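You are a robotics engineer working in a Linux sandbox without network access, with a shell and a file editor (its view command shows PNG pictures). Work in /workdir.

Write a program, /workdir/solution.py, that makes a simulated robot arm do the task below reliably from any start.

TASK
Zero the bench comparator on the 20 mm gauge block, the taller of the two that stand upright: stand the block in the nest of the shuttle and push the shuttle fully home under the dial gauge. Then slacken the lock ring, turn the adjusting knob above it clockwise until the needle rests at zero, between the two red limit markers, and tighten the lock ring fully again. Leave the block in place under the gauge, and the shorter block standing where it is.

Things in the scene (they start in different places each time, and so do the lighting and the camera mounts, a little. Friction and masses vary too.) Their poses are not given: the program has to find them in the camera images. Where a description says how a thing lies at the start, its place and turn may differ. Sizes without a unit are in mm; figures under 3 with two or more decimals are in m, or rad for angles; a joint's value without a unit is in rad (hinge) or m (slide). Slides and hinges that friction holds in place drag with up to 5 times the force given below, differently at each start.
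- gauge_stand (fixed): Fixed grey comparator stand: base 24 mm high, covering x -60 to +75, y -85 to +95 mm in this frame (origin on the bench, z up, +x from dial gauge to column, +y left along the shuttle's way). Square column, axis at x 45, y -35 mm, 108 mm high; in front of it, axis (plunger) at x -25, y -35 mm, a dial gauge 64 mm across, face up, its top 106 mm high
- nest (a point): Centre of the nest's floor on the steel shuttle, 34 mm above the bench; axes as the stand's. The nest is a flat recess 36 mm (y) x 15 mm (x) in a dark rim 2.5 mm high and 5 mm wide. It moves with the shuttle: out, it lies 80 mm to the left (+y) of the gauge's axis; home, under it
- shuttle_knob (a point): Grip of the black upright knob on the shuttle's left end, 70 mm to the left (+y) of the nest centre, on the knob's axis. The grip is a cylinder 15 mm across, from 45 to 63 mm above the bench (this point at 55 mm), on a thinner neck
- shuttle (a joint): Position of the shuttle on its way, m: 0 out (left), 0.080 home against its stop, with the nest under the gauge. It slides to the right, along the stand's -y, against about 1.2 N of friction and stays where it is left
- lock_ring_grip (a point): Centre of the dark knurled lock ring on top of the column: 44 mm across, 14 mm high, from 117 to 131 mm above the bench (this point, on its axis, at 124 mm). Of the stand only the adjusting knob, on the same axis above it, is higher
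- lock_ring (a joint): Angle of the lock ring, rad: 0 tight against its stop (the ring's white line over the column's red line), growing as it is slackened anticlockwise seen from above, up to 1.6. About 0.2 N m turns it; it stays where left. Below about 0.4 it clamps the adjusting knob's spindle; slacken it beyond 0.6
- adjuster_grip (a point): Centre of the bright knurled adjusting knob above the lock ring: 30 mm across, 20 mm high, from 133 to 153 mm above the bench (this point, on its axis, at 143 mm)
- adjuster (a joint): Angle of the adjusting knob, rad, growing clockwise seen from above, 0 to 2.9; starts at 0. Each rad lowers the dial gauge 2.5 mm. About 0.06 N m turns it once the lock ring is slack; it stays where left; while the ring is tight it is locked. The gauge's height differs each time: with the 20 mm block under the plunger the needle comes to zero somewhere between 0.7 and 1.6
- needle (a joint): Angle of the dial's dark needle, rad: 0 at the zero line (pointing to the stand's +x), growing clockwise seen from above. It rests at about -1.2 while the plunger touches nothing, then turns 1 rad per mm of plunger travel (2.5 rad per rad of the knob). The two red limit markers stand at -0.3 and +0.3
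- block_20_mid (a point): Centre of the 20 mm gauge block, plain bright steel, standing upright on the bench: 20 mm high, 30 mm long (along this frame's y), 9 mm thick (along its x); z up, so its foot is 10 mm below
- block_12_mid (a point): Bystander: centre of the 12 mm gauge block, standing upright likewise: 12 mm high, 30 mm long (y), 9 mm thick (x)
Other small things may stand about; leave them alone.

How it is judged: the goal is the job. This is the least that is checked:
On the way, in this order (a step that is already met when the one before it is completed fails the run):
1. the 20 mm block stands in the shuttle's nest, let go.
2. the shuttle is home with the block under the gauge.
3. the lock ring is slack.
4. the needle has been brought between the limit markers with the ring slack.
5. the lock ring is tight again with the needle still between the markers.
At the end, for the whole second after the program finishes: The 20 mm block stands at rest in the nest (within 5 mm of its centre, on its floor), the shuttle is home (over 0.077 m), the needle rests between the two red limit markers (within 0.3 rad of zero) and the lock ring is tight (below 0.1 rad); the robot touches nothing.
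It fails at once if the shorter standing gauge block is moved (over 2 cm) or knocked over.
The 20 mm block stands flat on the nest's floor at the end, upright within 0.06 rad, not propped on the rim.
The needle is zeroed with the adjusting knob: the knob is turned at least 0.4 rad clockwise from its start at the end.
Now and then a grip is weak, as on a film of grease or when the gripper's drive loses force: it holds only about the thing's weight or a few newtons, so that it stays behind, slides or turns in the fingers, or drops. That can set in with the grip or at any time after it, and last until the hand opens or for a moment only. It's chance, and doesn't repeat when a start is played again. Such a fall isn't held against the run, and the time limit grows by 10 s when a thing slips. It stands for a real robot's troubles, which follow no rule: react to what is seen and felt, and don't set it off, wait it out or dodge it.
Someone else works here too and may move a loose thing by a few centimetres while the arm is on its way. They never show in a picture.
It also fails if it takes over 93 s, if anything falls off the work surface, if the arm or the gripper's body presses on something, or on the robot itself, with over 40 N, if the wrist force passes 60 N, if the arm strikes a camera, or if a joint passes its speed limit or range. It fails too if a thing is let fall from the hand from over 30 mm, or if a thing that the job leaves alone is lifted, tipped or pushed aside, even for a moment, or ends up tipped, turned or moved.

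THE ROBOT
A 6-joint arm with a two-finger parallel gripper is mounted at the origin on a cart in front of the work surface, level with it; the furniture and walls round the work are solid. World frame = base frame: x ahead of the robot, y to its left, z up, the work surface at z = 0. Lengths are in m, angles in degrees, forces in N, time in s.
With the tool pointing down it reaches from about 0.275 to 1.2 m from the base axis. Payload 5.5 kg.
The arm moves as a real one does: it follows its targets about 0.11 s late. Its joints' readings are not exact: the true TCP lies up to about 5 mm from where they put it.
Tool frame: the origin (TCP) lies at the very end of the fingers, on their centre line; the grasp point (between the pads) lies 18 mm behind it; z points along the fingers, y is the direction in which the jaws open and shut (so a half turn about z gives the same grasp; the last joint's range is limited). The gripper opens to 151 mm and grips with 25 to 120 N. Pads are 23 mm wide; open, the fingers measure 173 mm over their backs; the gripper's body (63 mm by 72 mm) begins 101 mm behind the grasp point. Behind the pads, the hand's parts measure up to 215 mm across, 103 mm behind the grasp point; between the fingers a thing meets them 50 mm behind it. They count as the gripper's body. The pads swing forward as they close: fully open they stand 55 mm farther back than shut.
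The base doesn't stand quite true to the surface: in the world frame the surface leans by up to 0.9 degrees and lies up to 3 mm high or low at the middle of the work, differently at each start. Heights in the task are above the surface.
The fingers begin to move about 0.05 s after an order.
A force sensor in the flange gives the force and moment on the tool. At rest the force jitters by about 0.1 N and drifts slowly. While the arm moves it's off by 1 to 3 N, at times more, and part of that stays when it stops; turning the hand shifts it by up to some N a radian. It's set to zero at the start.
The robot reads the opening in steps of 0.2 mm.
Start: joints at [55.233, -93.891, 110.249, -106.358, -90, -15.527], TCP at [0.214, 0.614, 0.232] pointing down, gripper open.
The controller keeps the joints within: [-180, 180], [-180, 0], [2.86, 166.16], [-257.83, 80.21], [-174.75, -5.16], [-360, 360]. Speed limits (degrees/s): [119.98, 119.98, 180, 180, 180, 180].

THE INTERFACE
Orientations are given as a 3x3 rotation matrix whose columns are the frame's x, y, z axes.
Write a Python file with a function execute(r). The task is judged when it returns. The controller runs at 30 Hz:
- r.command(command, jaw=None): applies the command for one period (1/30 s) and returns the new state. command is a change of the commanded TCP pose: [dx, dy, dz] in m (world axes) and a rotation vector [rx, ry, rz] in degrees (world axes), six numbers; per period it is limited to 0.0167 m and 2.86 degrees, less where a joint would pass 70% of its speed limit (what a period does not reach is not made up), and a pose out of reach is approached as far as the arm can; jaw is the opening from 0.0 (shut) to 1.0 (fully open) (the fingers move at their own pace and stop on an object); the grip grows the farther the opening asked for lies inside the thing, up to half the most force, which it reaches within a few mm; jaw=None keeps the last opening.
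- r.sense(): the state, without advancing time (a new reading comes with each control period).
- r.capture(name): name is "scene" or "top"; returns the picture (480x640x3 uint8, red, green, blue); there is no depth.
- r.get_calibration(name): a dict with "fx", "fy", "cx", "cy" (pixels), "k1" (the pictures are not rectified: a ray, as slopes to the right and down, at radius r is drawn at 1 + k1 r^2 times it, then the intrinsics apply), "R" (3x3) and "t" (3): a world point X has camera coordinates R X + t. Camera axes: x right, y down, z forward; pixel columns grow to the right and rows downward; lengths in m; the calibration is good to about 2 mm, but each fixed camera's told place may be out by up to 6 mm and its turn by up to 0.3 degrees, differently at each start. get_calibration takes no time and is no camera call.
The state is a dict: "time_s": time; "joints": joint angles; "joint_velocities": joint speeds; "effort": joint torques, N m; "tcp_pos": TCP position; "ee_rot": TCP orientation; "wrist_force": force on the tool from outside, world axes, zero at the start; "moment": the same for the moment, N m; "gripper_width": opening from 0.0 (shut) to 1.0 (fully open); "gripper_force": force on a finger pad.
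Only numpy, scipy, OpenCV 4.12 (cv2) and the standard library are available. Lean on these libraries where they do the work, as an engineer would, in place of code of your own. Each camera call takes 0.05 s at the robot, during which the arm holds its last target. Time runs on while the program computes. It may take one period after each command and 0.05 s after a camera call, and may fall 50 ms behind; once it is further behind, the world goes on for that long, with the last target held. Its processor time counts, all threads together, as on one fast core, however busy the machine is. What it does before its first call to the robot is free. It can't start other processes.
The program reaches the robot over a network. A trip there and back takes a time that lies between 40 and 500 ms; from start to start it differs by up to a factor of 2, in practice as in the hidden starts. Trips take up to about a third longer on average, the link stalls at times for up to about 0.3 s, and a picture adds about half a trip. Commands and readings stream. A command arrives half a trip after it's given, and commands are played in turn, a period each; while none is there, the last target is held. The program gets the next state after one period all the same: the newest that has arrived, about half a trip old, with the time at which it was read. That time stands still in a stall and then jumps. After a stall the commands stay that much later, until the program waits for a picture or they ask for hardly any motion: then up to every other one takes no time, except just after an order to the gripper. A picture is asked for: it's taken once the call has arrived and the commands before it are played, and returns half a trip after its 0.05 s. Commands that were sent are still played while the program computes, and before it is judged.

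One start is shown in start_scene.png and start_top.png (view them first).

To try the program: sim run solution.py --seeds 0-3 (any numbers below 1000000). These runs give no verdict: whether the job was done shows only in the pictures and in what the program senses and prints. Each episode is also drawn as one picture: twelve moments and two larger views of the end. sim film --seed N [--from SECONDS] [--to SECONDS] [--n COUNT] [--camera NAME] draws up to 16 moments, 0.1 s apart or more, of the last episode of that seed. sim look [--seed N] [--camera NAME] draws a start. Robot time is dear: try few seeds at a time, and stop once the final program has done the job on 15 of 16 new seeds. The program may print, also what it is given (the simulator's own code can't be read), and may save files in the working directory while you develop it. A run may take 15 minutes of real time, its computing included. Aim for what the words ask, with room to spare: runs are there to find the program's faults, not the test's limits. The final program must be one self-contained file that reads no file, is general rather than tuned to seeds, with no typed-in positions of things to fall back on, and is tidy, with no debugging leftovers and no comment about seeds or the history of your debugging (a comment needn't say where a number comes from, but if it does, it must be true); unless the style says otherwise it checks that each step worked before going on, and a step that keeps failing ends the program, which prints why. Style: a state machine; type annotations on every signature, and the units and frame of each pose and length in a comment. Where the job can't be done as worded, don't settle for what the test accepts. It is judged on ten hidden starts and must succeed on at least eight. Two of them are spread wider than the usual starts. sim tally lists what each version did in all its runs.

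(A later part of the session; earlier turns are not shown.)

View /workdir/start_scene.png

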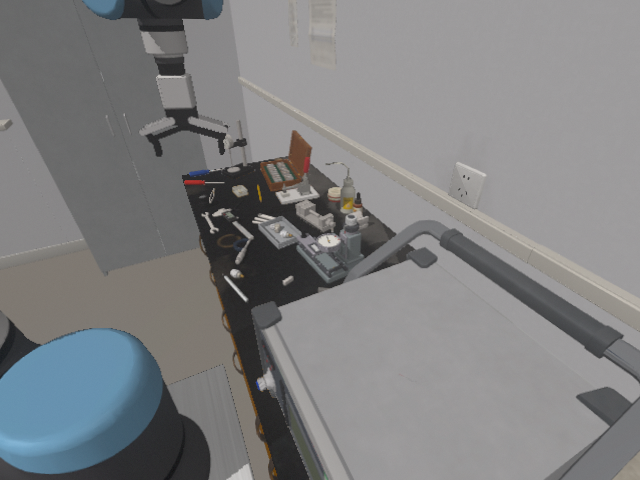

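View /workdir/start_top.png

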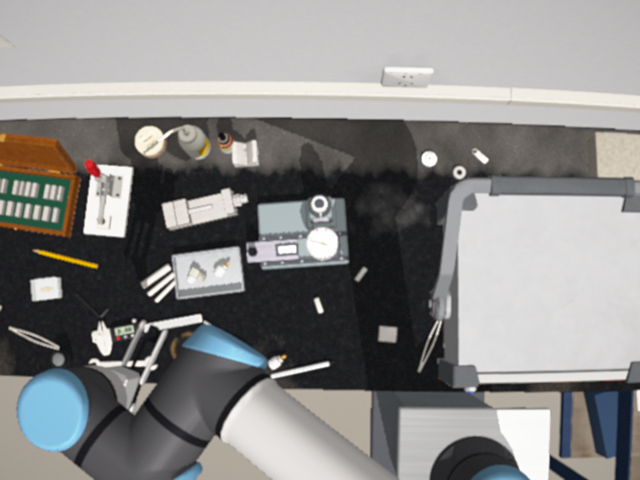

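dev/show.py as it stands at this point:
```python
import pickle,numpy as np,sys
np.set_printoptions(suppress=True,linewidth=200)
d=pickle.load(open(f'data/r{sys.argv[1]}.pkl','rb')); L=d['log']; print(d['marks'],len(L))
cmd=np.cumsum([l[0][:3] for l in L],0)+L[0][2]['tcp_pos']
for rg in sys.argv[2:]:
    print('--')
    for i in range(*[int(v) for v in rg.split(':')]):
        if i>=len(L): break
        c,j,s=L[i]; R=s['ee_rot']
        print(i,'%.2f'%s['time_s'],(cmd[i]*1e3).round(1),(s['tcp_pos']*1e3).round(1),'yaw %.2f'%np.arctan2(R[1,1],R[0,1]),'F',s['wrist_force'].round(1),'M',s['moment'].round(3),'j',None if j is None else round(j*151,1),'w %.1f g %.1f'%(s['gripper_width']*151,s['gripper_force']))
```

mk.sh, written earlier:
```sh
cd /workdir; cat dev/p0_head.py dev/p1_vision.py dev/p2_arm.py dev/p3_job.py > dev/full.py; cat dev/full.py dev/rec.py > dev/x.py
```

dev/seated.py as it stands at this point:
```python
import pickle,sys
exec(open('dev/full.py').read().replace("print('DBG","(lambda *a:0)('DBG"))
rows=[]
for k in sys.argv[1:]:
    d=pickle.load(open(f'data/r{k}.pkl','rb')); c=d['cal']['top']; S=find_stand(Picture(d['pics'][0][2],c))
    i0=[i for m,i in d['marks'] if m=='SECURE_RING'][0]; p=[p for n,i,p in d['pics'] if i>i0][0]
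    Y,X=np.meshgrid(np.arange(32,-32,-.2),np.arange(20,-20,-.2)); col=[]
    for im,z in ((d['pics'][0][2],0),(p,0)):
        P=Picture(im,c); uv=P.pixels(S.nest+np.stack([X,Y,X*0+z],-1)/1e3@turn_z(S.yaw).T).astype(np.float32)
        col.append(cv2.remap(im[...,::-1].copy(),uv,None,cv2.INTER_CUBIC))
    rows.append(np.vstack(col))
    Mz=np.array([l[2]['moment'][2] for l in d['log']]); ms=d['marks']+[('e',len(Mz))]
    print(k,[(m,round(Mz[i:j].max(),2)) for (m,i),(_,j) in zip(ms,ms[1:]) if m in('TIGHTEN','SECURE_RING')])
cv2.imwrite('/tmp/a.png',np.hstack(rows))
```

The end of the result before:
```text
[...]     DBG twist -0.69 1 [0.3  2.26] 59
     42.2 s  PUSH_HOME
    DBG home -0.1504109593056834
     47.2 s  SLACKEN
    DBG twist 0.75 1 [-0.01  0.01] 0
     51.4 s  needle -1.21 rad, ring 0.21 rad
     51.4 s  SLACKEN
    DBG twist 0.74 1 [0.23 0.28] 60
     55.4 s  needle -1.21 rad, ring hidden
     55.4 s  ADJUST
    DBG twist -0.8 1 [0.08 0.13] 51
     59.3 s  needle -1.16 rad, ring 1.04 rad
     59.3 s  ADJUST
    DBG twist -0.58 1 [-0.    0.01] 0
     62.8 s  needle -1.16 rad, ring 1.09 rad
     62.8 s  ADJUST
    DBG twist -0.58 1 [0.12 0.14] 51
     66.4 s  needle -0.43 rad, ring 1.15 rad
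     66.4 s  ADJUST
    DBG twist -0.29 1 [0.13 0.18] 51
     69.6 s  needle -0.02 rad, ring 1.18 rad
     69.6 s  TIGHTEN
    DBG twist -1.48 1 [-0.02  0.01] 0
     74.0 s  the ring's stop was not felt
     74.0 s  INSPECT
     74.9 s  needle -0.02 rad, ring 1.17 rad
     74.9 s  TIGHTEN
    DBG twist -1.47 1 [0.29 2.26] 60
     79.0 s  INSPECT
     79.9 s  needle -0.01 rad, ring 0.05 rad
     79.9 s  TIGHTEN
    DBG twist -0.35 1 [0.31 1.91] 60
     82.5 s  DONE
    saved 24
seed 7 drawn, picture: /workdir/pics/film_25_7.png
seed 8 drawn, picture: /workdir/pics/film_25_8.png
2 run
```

```bash
cd /workdir; for k in 21 23; do python3 - $k <<'E'
import pickle,sys,numpy as np
d=pickle.load(open(f'data/r{sys.argv[1]}.pkl','rb'));L=d['log']
a=[i for m,i in d['marks'] if m=='TOUCH_KNOB'][0]+30;b=[i for m,i in d['marks'] if m=='SECURE_RING'][0]
g=np.array([l[2]['gripper_force'] for l in L])
for i in range(a,b):
    if g[max(i-1,0):i+3].max()>0:
        c,j,s=L[i];R=s['ee_rot'];print(i,'%.2f'%s['time_s'],(s['tcp_pos']*1e3).round(1),'yaw %.2f'%np.arctan2(R[1,1],R[0,1]),s['wrist_force'].round(1),s['moment'].round(2),j and round(j*151,1),'w %.1f g %.2f'%(s['gripper_width']*151,g[i]))
print()
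E
done
```

```text
251 8.93 [655.  185.9 141.6] yaw -1.57 [-0.4 -3.6  0.5] [-0.1   0.02 -0.04] 35.5 w 39.8 g 0.00
252 8.97 [655.1 185.9 141.6] yaw -1.57 [-0.5 -3.6  0.2] [-0.12  0.   -0.04] 34.8 w 38.7 g 0.00
253 8.99 [655.  185.9 141.6] yaw -1.57 [-0.5 -3.5  0.3] [-0.12  0.   -0.04] 33.7 w 37.8 g 0.10
254 9.03 [655.1 185.7 141.7] yaw -1.57 [ -2.4 -10.2   4.5] [-2.68  0.8  -0.07] 32.8 w 36.7 g 3.05
255 9.07 [655.1 185.4 141.8] yaw -1.57 [ -3.2 -11.5   4.8] [-3.26  1.06 -0.07] 70.0 w 36.1 g 3.83
256 9.10 [655.1 185.3 141.8] yaw -1.57 [ -3.  -11.5   4.3] [-3.27  1.09 -0.07] None w 35.6 g 3.91
257 9.13 [655.1 185.2 141.8] yaw -1.57 [ -3.8 -14.3   6.3] [-4.33  1.41 -0.07] None w 35.2 g 5.18
258 9.17 [655.2 184.9 141.9] yaw -1.57 [ -5.1 -18.6   8.5] [-6.    2.02 -0.09] 69.9 w 34.1 g 7.20
259 9.20 [655.2 184.6 142. ] yaw -1.57 [ -6.3 -21.   10.3] [-7.02  2.38 -0.1 ] 69.6 w 33.2 g 8.50
260 9.23 [655.2 184.7 142. ] yaw -1.57 [-0.  -2.8 -0.7] [ 0.01 -0.08 -0.04] 69.1 w 35.8 g 0.01
261 9.26 [655.1 185.3 141.8] yaw -1.57 [-0.7 -3.4 -0.7] [-0.03  0.05 -0.03] 68.5 w 39.6 g 0.00
330 11.37 [655.1 181.8 141.6] yaw -0.77 [ 0.2 -1.2 -0.3] [-0.05 -0.   -0.  ] None w 31.6 g 0.00
331 11.37 [655.1 181.8 141.6] yaw -0.77 [ 0.2 -1.2 -0.3] [-0.05 -0.   -0.  ] None w 31.6 g 0.00
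332 11.63 [655.2 181.7 141.9] yaw -0.77 [-1.2 -2.6  4. ] [-0.5   0.7  -0.01] None w 28.3 g 24.25
333 11.67 [655.2 181.7 141.9] yaw -0.77 [-1.2 -2.4  4. ] [-0.5   0.7  -0.01] 52.0 w 28.3 g 24.25
334 11.70 [655.2 181.7 141.9] yaw -0.77 [-1.1 -2.4  4.1] [-0.51  0.69 -0.  ] None w 28.3 g 24.25
335 11.73 [655.2 181.7 141.9] yaw -0.77 [-1.3 -2.5  4. ] [-0.51  0.7  -0.01] None w 28.3 g 24.25
336 11.77 [655.2 181.7 141.9] yaw -0.77 [-1.6 -2.8  4.7] [-0.55  0.87 -0.01] None w 28.1 g 26.25
337 11.80 [655.2 181.7 142. ] yaw -0.77 [-3.1 -2.9  7. ] [-0.58  1.43 -0.01] None w 27.7 g 32.52
338 11.83 [655.2 181.7 142. ] yaw -0.77 [-2.3 -2.4  5.9] [-0.54  1.16  0.  ] None w 27.7 g 33.26
339 11.87 [655.2 181.7 142. ] yaw -0.77 [-2.5 -2.5  5.8] [-0.55  1.12 -0.  ] None w 27.7 g 33.30
340 11.90 [655.2 181.7 142. ] yaw -0.77 [-2.4 -2.2  5.8] [-0.54  1.11  0.01] None w 27.7 g 33.30

252 8.96 [655.  185.9 141.6] yaw -1.57 [-0.3 -3.5  0.3] [-0.09  0.01 -0.03] 34.8 w 38.9 g 0.00
253 8.98 [655.  185.9 141.6] yaw -1.57 [-0.4 -3.4  0.2] [-0.09  0.01 -0.04] 33.9 w 38.1 g 0.00
254 9.03 [655.1 185.8 141.7] yaw -1.57 [-1.9 -9.4  3.9] [-2.39  0.65 -0.05] 33.1 w 37.0 g 2.68
255 9.06 [655.1 185.5 141.8] yaw -1.57 [ -3.  -11.9   5.1] [-3.4   1.08 -0.07] 70.0 w 36.1 g 3.96
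256 9.09 [655.1 185.3 141.8] yaw -1.57 [ -3.2 -11.3   4.6] [-3.27  1.1  -0.07] None w 35.6 g 3.92
257 9.12 [655.2 185.2 141.9] yaw -1.57 [ -3.9 -14.4   6.1] [-4.33  1.42 -0.07] None w 35.2 g 5.19
258 9.16 [655.2 184.9 141.9] yaw -1.57 [ -4.8 -17.4   8.2] [-5.59  1.88 -0.09] 69.9 w 34.3 g 6.73
259 9.19 [655.2 184.7 142. ] yaw -1.57 [ -5.9 -20.1   9.9] [-6.72  2.29 -0.1 ] 69.6 w 33.4 g 8.13
260 9.22 [655.2 184.8 142. ] yaw -1.57 [ 0.2 -2.6 -0.4] [ 0.06 -0.1  -0.03] 69.1 w 36.1 g 0.00
261 9.26 [655.1 185.5 141.8] yaw -1.57 [-0.6 -3.3 -0.6] [-0.03  0.03 -0.03] 68.5 w 41.2 g 0.00
330 11.37 [655.1 181.8 141.6] yaw -0.77 [ 0.2 -1.1 -0.4] [-0.04 -0.   -0.  ] None w 31.6 g 0.00
331 11.37 [655.1 181.8 141.6] yaw -0.77 [ 0.2 -1.1 -0.4] [-0.04 -0.   -0.  ] None w 31.6 g 0.00
332 11.62 [655.2 181.7 141.9] yaw -0.77 [-0.9 -2.3  3.7] [-0.48  0.63 -0.  ] None w 28.3 g 22.01
333 11.66 [655.2 181.7 141.9] yaw -0.77 [-1.  -2.3  3.7] [-0.48  0.62  0.01] 52.0 w 28.3 g 22.01
334 11.69 [655.2 181.7 141.9] yaw -0.77 [-1.2 -2.2  3.6] [-0.47  0.63  0.  ] None w 28.3 g 22.01
335 11.72 [655.2 181.7 141.9] yaw -0.77 [-1.1 -2.4  3.4] [-0.47  0.61 -0.  ] None w 28.3 g 22.01
336 11.76 [655.2 181.7 141.9] yaw -0.77 [-1.8 -2.5  5.9] [-0.5  0.9 -0. ] None w 28.1 g 25.49
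337 11.79 [655.2 181.7 142. ] yaw -0.77 [-2.7 -2.6  7.6] [-0.53  1.33  0.  ] None w 27.7 g 31.73
338 11.82 [655.2 181.7 142. ] yaw -0.77 [-2.5 -2.4  6. ] [-0.52  1.2   0.01] None w 27.7 g 33.24
339 11.86 [655.2 181.7 142. ] yaw -0.77 [-2.5 -2.3  5.9] [-0.53  1.14 -0.  ] None w 27.7 g 33.29
340 11.89 [655.2 181.7 142. ] yaw -0.77 [-2.6 -2.3  5.8] [-0.52  1.12 -0.  ] None w 27.7 g 33.29
```

```bash
cd /workdir; python3 dev/show.py 24 $(python3 -c "
import pickle;d=pickle.load(open('data/r24.pkl','rb'));i=[i for m,i in d['marks'] if m=='CARRY'][1];print(f'{i-36}:{i+104}:3')") | tail -n +2| cut -c1-160; python3 dev/seated.py 24 23 22 20 19 18 2>&1 >/dev/null; python3 - <<'E'
import pickle,cv2,numpy as np
exec(open('dev/full.py').read().replace("print('DBG","(lambda *a:0)('DBG"))
d=pickle.load(open('data/r24.pkl','rb'));c=d['cal']['top'];P=Picture(d['pics'][0][2],c);S=find_stand(P);u,v=P.pixels(S.nest).astype(int)
cv2.imwrite('/tmp/a.png',np.hstack([cv2.resize(p[v-20:v+20,u-24:u+24,::-1],None,fx=8,fy=8,interpolation=cv2.INTER_CUBIC) for n,i,p in d['pics'][1:5]]))
E
```

View /tmp/a.png

```text
--
921 32.84 [531.6 302.2  45.9] [531.6 302.2  46.9] yaw -2.95 F [ 4.5 12.   0. ] M [-0.016 -0.003  0.018] j None w 23.0 g 0.0
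924 32.94 [531.6 302.2  45.4] [531.6 302.2  46.5] yaw -2.95 F [ 4.4 12.  -0.1] M [-0.005  0.006  0.034] j None w 23.0 g 0.0
927 33.03 [531.6 302.2  45.1] [531.6 302.2  46.1] yaw -2.95 F [ 4.3 12.5  0.2] M [-0.015  0.     0.035] j None w 23.0 g 0.0
930 33.14 [531.6 302.2  44.6] [531.6 302.2  45.7] yaw -2.95 F [ 4.4 12.6  0.3] M [-0.001 -0.012  0.02 ] j None w 23.0 g 0.0
933 33.23 [531.6 302.2  44.2] [531.6 302.2  45.3] yaw -2.95 F [ 4.3 12.6  0.3] M [-0.004  0.01   0.023] j None w 23.0 g 0.0
936 33.34 [531.6 302.2  43.8] [531.6 302.2  44.8] yaw -2.95 F [ 4.2 12.5  0.1] M [-0.025 -0.014  0.028] j None w 23.0 g 0.0
939 33.44 [531.6 302.2  43.8] [531.6 302.2  44.4] yaw -2.95 F [ 4.1 12.5  0. ] M [-0.01  -0.003  0.029] j None w 23.0 g 0.0
942 33.54 [531.6 302.2  43.8] [531.6 302.2  44. ] yaw -2.95 F [ 4.4 12.4 -0. ] M [-0.005 -0.004  0.022] j 21.2 w 23.0 g 0.0
945 33.64 [531.6 302.2  43.8] [531.6 302.2  43.8] yaw -2.95 F [ 4.3 12.1  0.1] M [-0.018 -0.009  0.027] j 15.7 w 23.0 g 0.0
948 33.74 [531.6 302.2  43.8] [531.6 302.2  43.8] yaw -2.95 F [ 4.4 12.3 -0.1] M [-0.005  0.     0.017] j 10.2 w 21.5 g 0.0
951 33.83 [531.6 302.2  43.8] [531.6 302.2  43.8] yaw -2.95 F [ 4.4 12.3 -0.1] M [-0.015 -0.002  0.008] j None w 16.2 g 0.0
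954 33.94 [531.6 302.2  43.8] [531.6 302.2  43.8] yaw -2.95 F [ 4.3 12.3  0.2] M [-0.005  0.009  0.014] j None w 10.4 g 0.0
957 34.04 [531.6 302.2  45.2] [531.9 302.3  44. ] yaw -2.95 F [ 3.8 12.2  3.1] M [-0.073  0.167  0.025] j None w 7.3 g 20.5
960 34.13 [531.6 302.2  50.8] [531.9 302.2  44. ] yaw -2.95 F [ 4.  12.1  3.2] M [-0.053  0.114  0.029] j None w 7.3 g 20.6
963 34.24 [531.6 302.2  56.4] [531.6 302.2  44.3] yaw -2.95 F [ 4.2 12.5 -1.4] M [-0.015  0.008  0.028] j None w 7.3 g 20.3
966 34.34 [531.6 302.2  56.9] [531.4 302.1  48. ] yaw -2.95 F [ 4.7 12.4 -0.9] M [-0.019  0.009  0.02 ] j None w 7.3 g 20.3
969 34.43 [531.6 302.2  56.9] [531.5 302.2  53. ] yaw -2.95 F [ 4.8 12.6 -0.2] M [-0.025  0.024  0.008] j None w 7.3 g 20.3
972 34.54 [531.6 302.2  56.9] [531.8 302.2  56.5] yaw -2.95 F [ 4.4 12.8 -0.1] M [-0.019 -0.002  0.021] j None w 7.3 g 20.3
975 34.63 [531.6 302.2  56.9] [531.7 302.2  56.9] yaw -2.95 F [ 4.5 12.9 -0.8] M [-0.02   0.027  0.028] j None w 7.3 g 20.3
978 34.74 [531.6 302.2  56.3] [531.6 302.2  56.9] yaw -2.95 F [ 4.6 12.7 -0.9] M [-0.021 -0.005  0.032] j None w 7.3 g 20.3
981 34.84 [531.6 302.2  54.5] [531.6 302.2  56.9] yaw -2.95 F [ 4.6 12.7 -0.8] M [-0.015 -0.003  0.024] j None w 7.3 g 20.3
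984 34.94 [531.6 302.2  53.9] [531.6 302.2  56.7] yaw -2.95 F [ 4.7 12.6 -0.7] M [-0.024 -0.003  0.015] j None w 7.3 g 20.3
987 35.04 [531.6 302.2  52.9] [531.6 302.2  55.4] yaw -2.95 F [ 4.4 12.6 -0.6] M [-0.021  0.006  0.027] j None w 7.3 g 20.3
990 35.14 [531.6 302.2  51.4] [531.5 302.2  54.1] yaw -2.95 F [ 4.4 12.3 -0.9] M [-0.01   0.01   0.024] j None w 7.3 g 20.3
993 35.24 [531.6 302.2  50.7] [531.6 302.2  53.4] yaw -2.95 F [ 4.3 12.5 -0.1] M [-0.012 -0.013  0.005] j None w 7.3 g 20.3
996 35.34 [531.6 302.2  49.6] [531.6 302.2  52.1] yaw -2.95 F [ 3.7 12.6 -0.1] M [-0.023  0.008  0.025] j None w 7.3 g 20.3
999 35.43 [531.6 302.2  48.4] [531.5 302.2  51.1] yaw -2.95 F [ 4.1 12.2  0.1] M [-0.006  0.007  0.022] j None w 7.3 g 20.3
1002 35.53 [531.6 302.2  47.9] [531.6 302.2  50.3] yaw -2.95 F [ 4.6 12.5  0.1] M [-0.004 -0.016  0.027] j None w 7.3 g 20.3
1005 35.64 [531.6 302.2  47.9] [531.6 302.2  48.9] yaw -2.95 F [ 4.6 12.2 -0.2] M [-0.01  -0.     0.024] j None w 8.6 g 3.6
1008 35.74 [531.6 302.2  49.1] [532.  302.3  48.5] yaw -2.95 F [ 3.2 12.   8.4] M [-0.076  0.427  0.031] j None w 7.1 g 19.4
1011 35.83 [532.2 302.3  49.5] [532.2 302.3  48.5] yaw -2.95 F [ 3.5 11.9  8.6] M [-0.076  0.477  0.034] j None w 7.1 g 19.5
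1014 35.94 [533.2 302.5  49.5] [532.  302.3  48.9] yaw -2.95 F [ 4.8 12.7  1. ] M [ 0.099 -0.07   0.018] j None w 7.1 g 18.7
1017 36.04 [533.5 302.6  49.5] [531.9 302.3  49.3] yaw -2.95 F [ 4.2 12.4 -0.2] M [-0.019  0.026  0.021] j None w 7.1 g 18.6
1020 36.14 [534.  302.6  49.5] [532.7 302.4  49.4] yaw -2.95 F [ 4.1 12.5 -0.6] M [-0.02  -0.001  0.021] j None w 7.1 g 18.6
1023 36.23 [534.8 302.8  49.5] [533.3 302.5  49.4] yaw -2.95 F [ 4.4 12.7 -0.4] M [-0.016 -0.031  0.018] j None w 7.1 g 18.6
1026 36.34 [535.  302.8  49.5] [533.6 302.6  49.4] yaw -2.95 F [ 4.1 12.7 -0.5] M [-0.019  0.018  0.032] j None w 7.1 g 18.6
1029 36.44 [535.6 303.   49.5] [534.3 302.7  49.4] yaw -2.95 F [ 4.  12.3 -0.5] M [-0.017 -0.003  0.031] j None w 7.1 g 18.6
1032 36.53 [536.3 303.1  49.5] [534.8 302.8  49.4] yaw -2.95 F [ 4.3 12.3 -0.7] M [-0.01  -0.004  0.02 ] j None w 7.1 g 18.6
1035 36.63 [536.7 303.2  49.5] [535.2 302.9  49.4] yaw -2.95 F [ 3.3 12.2 -0.3] M [-0.086  0.345  0.027] j None w 7.1 g 18.6
1038 36.74 [535.5 302.9  49.5] [535.5 302.9  49.2] yaw -2.95 F [ 0.6 11.8  0.1] M [-0.267  1.451 -0.003] j None w 7.1 g 18.7
1041 36.84 [532.8 302.4  49. ] [535.7 303.   49. ] yaw -2.95 F [-1.6 11.   1. ] M [-0.452  2.333 -0.01 ] j None w 7.1 g 18.8
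1044 36.94 [532.2 302.3  49. ] [535.5 303.   49. ] yaw -2.95 F [ 0.3 11.5  0.3] M [-0.214  1.55  -0.005] j None w 7.1 g 18.7
1047 37.04 [532.2 302.3  49. ] [534.1 302.7  49.2] yaw -2.95 F [ 4.4 12.5 -0.1] M [-0.01  -0.03   0.018] j 8.4 w 7.1 g 18.7
1050 37.12 [532.2 302.3  49. ] [532.6 302.4  49. ] yaw -2.95 F [ 4.2 12.3  0.3] M [-0.003  0.04   0.018] j 13.9 w 7.1 g 18.7
1053 37.24 [532.2 302.3  49. ] [532.2 302.3  49. ] yaw -2.95 F [ 4.6 12.2 -0.5] M [-0.018  0.023  0.022] j 19.4 w 8.4 g 7.1
1056 37.33 [532.2 302.3  49. ] [532.2 302.3  49. ] yaw -2.95 F [ 4.5 12.4 -0.4] M [-0.013 -0.001  0.018] j None w 13.5 g 0.0
1059 37.44 [532.2 302.3  50.8] [532.2 302.3  49. ] yaw -2.95 F [ 4.6 12.5 -0.1] M [-0.025 -0.     0.019] j None w 19.0 g 0.0
```

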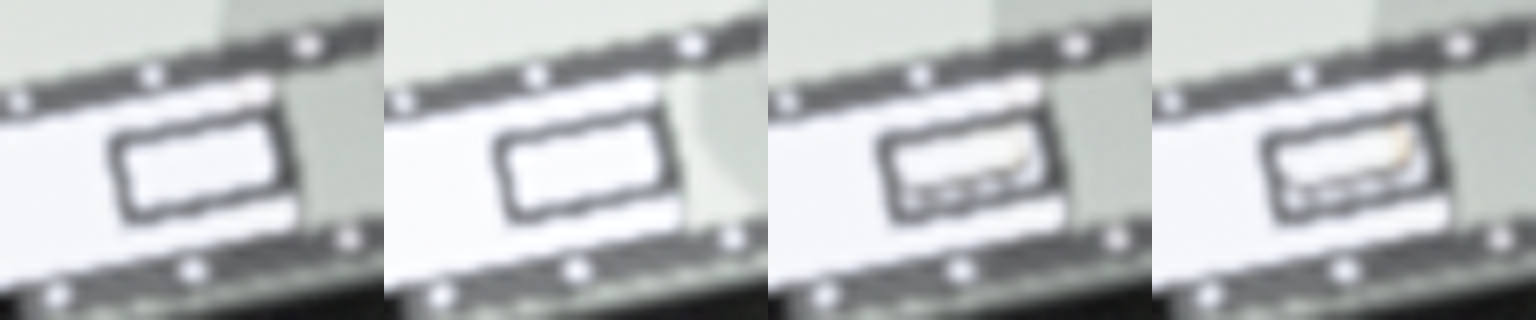

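```bash
cd /workdir; cat dev/p0_head.py dev/p2_arm.py dev/p2b_room.py
```

```bash
cd /workdir; head -c 29000 dev/p3_job.py
```

```bash
cd /workdir; tail -c +29001 dev/p3_job.py
```

```bash
cd /workdir; cat dev/p1_vision.py; cat dev/mk.sh dev/rec.py
```

```text
"""Zeroes the bench comparator on the 20 mm gauge block.

The top camera finds the stand and the blocks and reads the needle and the lock ring. Touch does the rest: the
bench gives the height, the adjusting knob ties the camera to the arm, and a pinch tells the two blocks apart.

The lock ring creeps open when left alone (about 0.03 rad/s from tight). It is therefore nipped up whenever the
hand comes by before the shuttle is home, and tightening it is the very last thing done.

Units are m, rad, s, N and N m throughout. Frames:
  world   the robot's base frame, as its joint readings have it;
  camera  the world frame as the top camera's calibration has it, z counted from the bench;
  stand   the stand's own frame (+x from dial to column, +y to the left, z up from the bench).
A hand pose is seven numbers: TCP x, y, z (m, world), lean as a rotation vector about world x and y (rad), heading
of the jaw axis (rad, world) and the jaws' opening (m).
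"""
from __future__ import annotations

from dataclasses import dataclass
from enum import Enum, auto
from typing import Any, Callable

import cv2
import numpy as np
from scipy import ndimage, optimize
from scipy.spatial.transform import Rotation

Array = np.ndarray
cv2.setNumThreads(1)

# The stand: points and corners in m, stand frame, with the shuttle out.
NEST = np.array([-0.025, 0.045, 0.034])
DIAL = np.array([-0.025, -0.035, 0.104])
KNOB_TOP = np.array([0.045, -0.035, 0.153])
SHUTTLE_KNOB = NEST + [0.0, 0.070, 0.021]
BASE_CORNERS = ((-0.060, -0.085), (0.075, 0.095))
SHUTTLE_CORNERS = ((-0.045, 0.0), (-0.005, 0.128))
RING_TOP = 0.131  # m above the bench
NEST_PLAY = 0.003  # m between a centred block and the rim, on every side
KNOB_WIDTH, RING_WIDTH, SHUTTLE_KNOB_WIDTH = 0.030, 0.044, 0.015  # m
BLOCK_THICKNESS, BLOCK_HEIGHT, BLOCK_LENGTH = 0.009, 0.020, 0.030  # m
NEEDLE_REST = -1.2  # rad, while the plunger touches nothing

# The robot.
PERIOD = 1 / 30  # s
TIME_LIMIT = 93.0  # s
SHOULDER_HEIGHT, UPPER_ARM, FOREARM = 0.181, 0.613, 0.572  # m
WRIST_SIDE, WRIST_AHEAD, WRIST_TO_TCP = 0.174, 0.120, 0.399  # m
INNER_REACH = 0.275  # m, the least distance of the wrist from the base's axis
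JOINT_RATES = 0.6 * np.radians([120, 120, 180, 180, 180, 180])  # rad/s; the controller drops motion above 70 %
FULL_OPENING = 0.151  # m
JAW_SPEED = 0.15  # m/s
FINGER_LINK = 0.080  # m, radius of the arc on which the pads swing
FINGER_THICKNESS, PAD_WIDTH = 0.011, 0.023  # m
TOOL_DOWN = np.diag([-1.0, 1.0, -1.0])  # tool axes in the world: fingers down, jaws along y
UP = np.array([0.0, 0.0, 1.0])

# Working heights: m of the fingertips above the bench.
CLEAR_HEIGHT = 0.175  # above every part of the stand
OVER_KNOB_HEIGHT = 0.162
KNOB_HEIGHT = 0.139
RING_HEIGHT = 0.118
CARRY_HEIGHT = 0.056  # clears the nest's rim, even with a block that has slid down in the fingers
PUSH_HEIGHT = 0.047
TEST_HEIGHT = 0.0155  # between the tops of the two blocks
GRIP_HEIGHT = 0.006  # on the block, so that the fingers stay above the nest's rim

SEARCH_AREA = ((0.2, 0.8), (0.0, 0.7))  # m, camera frame: x and y ranges in which the stand is looked for
BLOCK_AREA = ((0.24, 0.7), (0.09, 0.56))  # m, camera frame: the same for the blocks
ALONG_WALL = -np.pi / 2  # rad, world: the jaw heading that keeps the finger links off the back wall
PLAN_STEP = 0.002  # m, about one pixel of the top camera
BLOCK_GAP = 0.014  # m by which the open jaws are wider than the block
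LEVEL_RANGE = 0.125  # m from where it was felt within which the bench's height is trusted to tell the blocks apart
ROOM = 0.015  # m of clearance asked of the hand when it travels
SLACK_ANGLE = 0.95  # rad of the ring, aimed for when slackening
RING_STOP_TORQUE = 1.7  # N m, more than the ring's friction can be
KNOB_STOP_TORQUE = 0.8  # N m, the same for the knob
FIRM_GRIP = 5.0  # N on a pad; less is a weak grip
NEEDLE_TOLERANCE = 0.1  # rad, a third of the way to the markers


class StepFailed(Exception):
    """The job cannot go on; the message says why."""


def pose(position: Array, heading: float, opening: float, lean: Array | tuple[float, float] = (0.0, 0.0)) -> Array:
    """A hand pose from a TCP position (m, world), a jaw heading (rad), an opening (m) and a lean (rad)."""
    return np.r_[position, lean, heading, opening]


def orientation(hand: Array) -> Array:
    """The tool's axes in the world for a hand pose."""
    return Rotation.from_rotvec([hand[3], hand[4], 0.0]).as_matrix() @ turn_z(hand[5] - np.pi / 2) @ TOOL_DOWN


def direction(heading: float) -> Array:
    """Level unit vector at `heading` (rad)."""
    return turn_z(heading)[:, 0]


def nearest_heading(heading: float, to: float) -> float:
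    """`heading` (rad) plus the number of half turns that brings it closest to `to`."""
    return to + (heading - to + np.pi / 2) % np.pi - np.pi / 2


def lean_towards(heading: float, angle: float) -> Array:
    """The lean (rad, about world x and y) that tips the wrist by `angle` (rad) towards `heading` (rad)."""
    return angle * direction(heading + np.pi / 2)[:2]


def pad_setback(opening: float) -> float:
    """How far (m) the fingertips stand behind the TCP at an opening (m)."""
    return FINGER_LINK - float(np.sqrt(FINGER_LINK ** 2 - (opening / 2) ** 2))


def joint_angles(hand: Array) -> Array:
    """The joints (rad) for a hand pose, each up to its sign and zero: enough to time a move."""
    axes = orientation(hand)
    wrist = hand[:3] - WRIST_TO_TCP * axes[:, 2]
    base = np.arctan2(wrist[1], wrist[0]) - np.arcsin(min(WRIST_SIDE / np.hypot(*wrist[:2]), 1.0))
    out, side, _ = turn_z(base).T
    ahead = np.cross(axes[:, 2], side)
    ahead /= np.linalg.norm(ahead)
    end = wrist - WRIST_AHEAD * ahead - SHOULDER_HEIGHT * UP
    reach = np.hypot(end @ out, end[2])
    elbow = np.arccos(np.clip((reach ** 2 - UPPER_ARM ** 2 - FOREARM ** 2) / (2 * UPPER_ARM * FOREARM), -1, 1))
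    shoulder = np.arctan2(end[2], end @ out) + np.arctan2(FOREARM * np.sin(elbow), UPPER_ARM + FOREARM * np.cos(elbow))
    return np.array([base, shoulder, elbow, np.arctan2(ahead[2], ahead @ out) - shoulder + elbow,
                     np.arccos(axes[:, 2] @ side), np.arctan2(axes[:, 0] @ ahead, axes[:, 1] @ ahead)])


class Arm:
    """Smooth and guarded motions over the delayed command link."""

    def __init__(self, robot: Any) -> None:
        self.robot = robot
        self.state = robot.sense()
        self.rotation = np.asarray(self.state["ee_rot"])  # commanded tool axes, world
        heading = np.arctan2(self.rotation[1, 1], self.rotation[0, 1])
        self.target = pose(self.position, heading, FULL_OPENING)  # commanded hand pose

    @property
    def time(self) -> float:
        """When (s) the newest reading was taken."""
        return self.state["time_s"]

    @property
    def heading(self) -> float:
        """Commanded heading of the jaw axis (rad, world)."""
        return float(self.target[5])

    @property
    def opening(self) -> float:
        """Commanded opening (m)."""
        return float(self.target[6])

    @property
    def position(self) -> Array:
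        """Measured TCP position (m, world)."""
        return np.array(self.state["tcp_pos"])

    @property
    def width(self) -> float:
        """Measured opening (m)."""
        return self.state["gripper_width"] * FULL_OPENING

    @property
    def wrench(self) -> Array:
        """Force (N) and moment (N m) at the wrist, world axes."""
        return np.r_[self.state["wrist_force"], self.state["moment"]]

    @property
    def pad_force(self) -> float:
        """Force on a pad (N); unlike the wrist's, this reading has no offset."""
        return self.state["gripper_force"]

    def touching(self) -> bool:
        """Whether anything presses on a pad."""
        return self.pad_force > 0.2

    def empty(self) -> bool:
        """Whether the jaws have closed as far as ordered, on nothing."""
        return not self.touching() and self.width < self.opening + 0.0004

    def pushing(self, rest: Array, way: Array, force: float) -> bool:
        """Whether more than `force` (N), counted from the wrench `rest`, opposes the unit vector `way` (world)."""
        return (rest - self.wrench)[:3] @ way > force

    def changed(self, offset: Array | float = 0.0, turn: float = 0.0, opening: float | None = None) -> Array:
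        """The commanded pose moved by `offset` (m, world), turned by `turn` (rad) and with another opening (m)."""
        return pose(self.target[:3] + offset, self.heading + turn, self.opening if opening is None else opening,
                    self.target[3:5])

    def step(self, target: Array | None = None) -> None:
        """Commands one period towards a hand pose, or holds the last one."""
        target = self.target if target is None else target
        rotation = orientation(target)
        turn = Rotation.from_matrix(rotation @ self.rotation.T).as_rotvec(degrees=True)
        jaw = float(np.clip(target[6] / FULL_OPENING, 0, 1)) if abs(target[6] - self.opening) > 1e-9 else None
        self.state = self.robot.command(np.r_[target[:3] - self.target[:3], turn], jaw)
        self.target, self.rotation = target.copy(), rotation

    def hold(self, periods: int) -> None:
        """Queues a pause, so that the hand or the fingers catch up before the next command is played."""
        for _ in range(periods):
            self.step()

    def move(self, *goals: Array, speed: float = 0.38, spin: float = 1.4, blend: int = 7,
             stop: Callable[[], bool] | None = None) -> bool:
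        """Passes through hand poses at up to `speed` (m/s) and `spin` (rad/s), smoothed over `blend` periods.

        Returns False if `stop` ended the move early.
        """
        corners = [self.target, *goals]
        knots = np.vstack([np.linspace(a, b, 8, endpoint=False) for a, b in zip(corners, goals)] + [goals[-1]])
        steps = np.diff(knots, axis=0)
        joint_steps = np.diff(np.unwrap([joint_angles(k) for k in knots], axis=0), axis=0)
        times = np.r_[0.0, np.cumsum(1e-6 + np.max([
            np.linalg.norm(steps[:, :3], axis=1) / speed, np.linalg.norm(steps[:, 3:6], axis=1) / spin,
            np.abs(steps[:, 6]) / JAW_SPEED, np.max(np.abs(joint_steps) / JOINT_RATES, axis=1)], axis=0))]
        ticks = np.arange(2 - blend, np.ceil(times[-1] / PERIOD) + blend) * PERIOD
        path = np.array([np.interp(ticks, times, column) for column in knots.T]).T
        for k in range(len(path) - blend + 1):
            self.step(path[k:k + blend].mean(0))
            if stop is not None and stop():
                return False
        return True

    def arrive(self, stop: Callable[[], bool] | None = None) -> bool:
        """Waits, for a second at most, until the hand reads as being at its target; False if not, or on `stop`."""
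        for _ in range(30):
            if stop is not None and stop():
                return False
            turn = Rotation.from_matrix(self.rotation @ np.asarray(self.state["ee_rot"]).T).magnitude()
            if np.linalg.norm(self.position - self.target[:3]) < 0.0007 and turn < 0.005:
                return True
            self.step()
        return False

    def settle(self) -> None:
        """Brings the free hand to rest at its target, making up any motion that the controller has dropped."""
        if not self.arrive():
            goal = self.target.copy()
            self.target[:3], self.rotation = self.position, np.asarray(self.state["ee_rot"])
            self.move(goal, speed=0.05)
            if not self.arrive():
                raise StepFailed("the hand does not reach its target")

    def tare(self) -> Array:
        """The wrist's reading (N and N m, world axes) once the hand is at rest."""
        self.settle()
        self.hold(2)
        readings = []
        for _ in range(3):
            self.step()
            readings.append(self.wrench)
        return np.mean(readings, axis=0)

    def creep(self, way: Array, distance: float, lead: float, stop: Callable[[], bool]) -> Array | None:
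        """Feels its way along a unit vector (world) for `distance` (m); gives the TCP (m, world) at `stop`.

        The target never runs more than `lead` (m) ahead of the reading, which bounds the contact force whatever
        the link's delay.
        """
        start, sent = self.target[:3].copy(), 0.0
        for _ in range(round((1.5 + 0.8 * distance / lead) / PERIOD)):
            reached = float((self.position - start) @ way)
            if stop():
                contact = self.position
                self.step(np.r_[start + way * min(reached, sent), self.target[3:]])
                return contact
            if reached > distance - 0.0004:
                break
            sent = max(sent, min(sent + lead / 5, reached + lead, distance))
            self.step(np.r_[start + way * sent, self.target[3:]])
        return None

    def set_jaws(self, opening: float, speed: float = JAW_SPEED) -> None:
        """Orders an opening (m) at `speed` (m/s) and queues the time that the fingers need to follow."""
        count = int(np.ceil(abs(opening - self.opening) / speed / PERIOD))
        for value in np.linspace(self.opening, opening, count + 1)[1:]:
            self.step(self.changed(opening=value))
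        self.hold(3)

    def pinch(self, thing: float) -> bool:
        """Closes gently on a loose thing `thing` m wide, with about 20 N; True if it is there."""
        self.set_jaws(thing - 0.0024, 0.06)
        end = self.time + 0.6
        while not self.empty() and self.pad_force < FIRM_GRIP and self.time < end:
            self.step()
        return not self.empty()

    def feel_across(self, thing: float) -> float | None:
        """Closes until a pad meets a fixed thing `thing` m wide; gives its offset (m) along the jaw axis."""
        rest, opened = self.tare(), self.target.copy()
        end = self.time + 6.0
        while not self.touching():
            if self.width < thing - 0.004 or self.time > end:
                return None
            self.step(self.changed(opening=min(self.opening, max(self.opening - 0.0012, self.width - 0.005))))
        gap = self.width + 0.0005 * self.pad_force - thing  # the pad yields 0.5 mm of opening per N
        push = 0.0
        for _ in range(3):
            push += (self.wrench - rest)[:3] @ direction(self.heading)
            self.step(opened)
        return float(np.sign(push)) * max(gap, 0.0) / 2


@dataclass
class Obstacle:
    """An upright box with rounded sides; lengths in m, world frame."""

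    centre: Array
    yaw: float  # rad
    half_size: tuple[float, float]
    top: float
    radius: float = 0.0
    bottom: float = -1.0

    def distance(self, points: Array) -> Array:
        """How far (m) world points lie beside, above or below it; negative inside."""
        beyond = np.abs((points[:, :2] - self.centre[:2]) @ turn_z(self.yaw)[:2, :2]) - self.half_size
        beside = np.linalg.norm(np.maximum(beyond, 0), axis=1) + np.minimum(beyond.max(1), 0) - self.radius
        return np.max([beside, points[:, 2] - self.top, self.bottom - points[:, 2]], axis=0)


# The room's fixed furniture, which the hand keeps off, as x, y and z ranges (m, world).
FURNITURE = [Obstacle(np.array([sum(x), sum(y)]) / 2, 0.0, (np.ptp(x) / 2, np.ptp(y) / 2), z[1], bottom=z[0])
             for x, y, z in (((0.22, 0.585), (-0.4, 0.086), (-1.0, 0.205)),  # the instrument case
                             ((0.335, 0.40), (-0.4, 0.116), (0.06, 0.17)),  # its handle, in four parts
                             ((0.40, 0.48), (-0.4, 0.108), (0.12, 0.23)),
                             ((0.48, 0.572), (-0.4, 0.103), (0.19, 0.275)),
                             ((0.572, 0.595), (-0.4, 0.088), (0.19, 0.28)),
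                             ((0.75, 1.0), (-1.0, 1.5), (0.19, 0.24)),  # the trunking on the back wall
                             ((0.76, 1.0), (-1.0, 1.5), (-1.0, 2.0)))]  # the back wall


def hand_outline(hand: Array) -> Array:
    """Points (m, world) on the outside of the fingers, links, body and flange for a hand pose."""
    jaw = hand[6] / 2
    back = np.r_[0.0:0.13:0.01, 0.13:0.34:0.02] + 1e-4  # m behind the fingertips
    stations = [0.0, 0.03, 0.04, 0.06, 0.125, 0.28]
    half_y = np.interp(back, stations, [jaw + FINGER_THICKNESS, jaw + 0.014, jaw + 0.032, jaw + 0.032, 0.04, 0.04])
    half_x = np.interp(back, stations, [PAD_WIDTH / 2, PAD_WIDTH / 2, 0.024, 0.024, 0.032, 0.036])
    side = np.linspace(-1, 1, 7)
    u, v = np.r_[side, side, -np.ones(7), np.ones(7)], np.r_[-np.ones(7), np.ones(7), side, side]
    local = np.stack(np.broadcast_arrays(half_x[:, None] * u, half_y[:, None] * v,
                                         -back[:, None] - pad_setback(hand[6])), -1)
    return hand[:3] + local.reshape(-1, 3) @ orientation(hand).T


def clearance(hand: Array, obstacles: list[Obstacle]) -> float:
    """The least gap (m) between the hand and the obstacles, or between the wrist and the arm's inner reach."""
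    points = hand_outline(hand)
    wrist = hand[:3] - WRIST_TO_TCP * orientation(hand)[:, 2]
    return float(min(np.hypot(*wrist[:2]) - INNER_REACH, *(o.distance(points).min() for o in obstacles)))


@dataclass
class Grasp:
    """A way to take a standing block."""

    heading: float  # rad, world: of the jaw axis
    lengthwise: bool = False  # by its ends, not across its thickness
    lean: float = 0.0  # rad about the jaw axis

    @property
    def plain(self) -> bool:
        """Whether the block can go into the nest held this way."""
        return not self.lengthwise and self.lean == 0.0

    @property
    def width(self) -> float:
        """The block's size (m) between the jaws."""
        return BLOCK_LENGTH if self.lengthwise else BLOCK_THICKNESS

    def hand(self, point: Array, opening: float | None = None) -> Array:
        """The hand pose (open, or at `opening` in m) whose pads reach down to a point (m, world) in the block."""
        opening = self.width + BLOCK_GAP if opening is None else opening
        overlap = min((BLOCK_THICKNESS if self.lengthwise else BLOCK_LENGTH) / 2, PAD_WIDTH / 2 * np.cos(self.lean))
        hand = pose(point + UP * overlap * np.tan(abs(self.lean)), self.heading, opening,
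                    self.lean * direction(self.heading)[:2])
        hand[:3] += orientation(hand)[:, 2] * pad_setback(self.width)
        return hand
```

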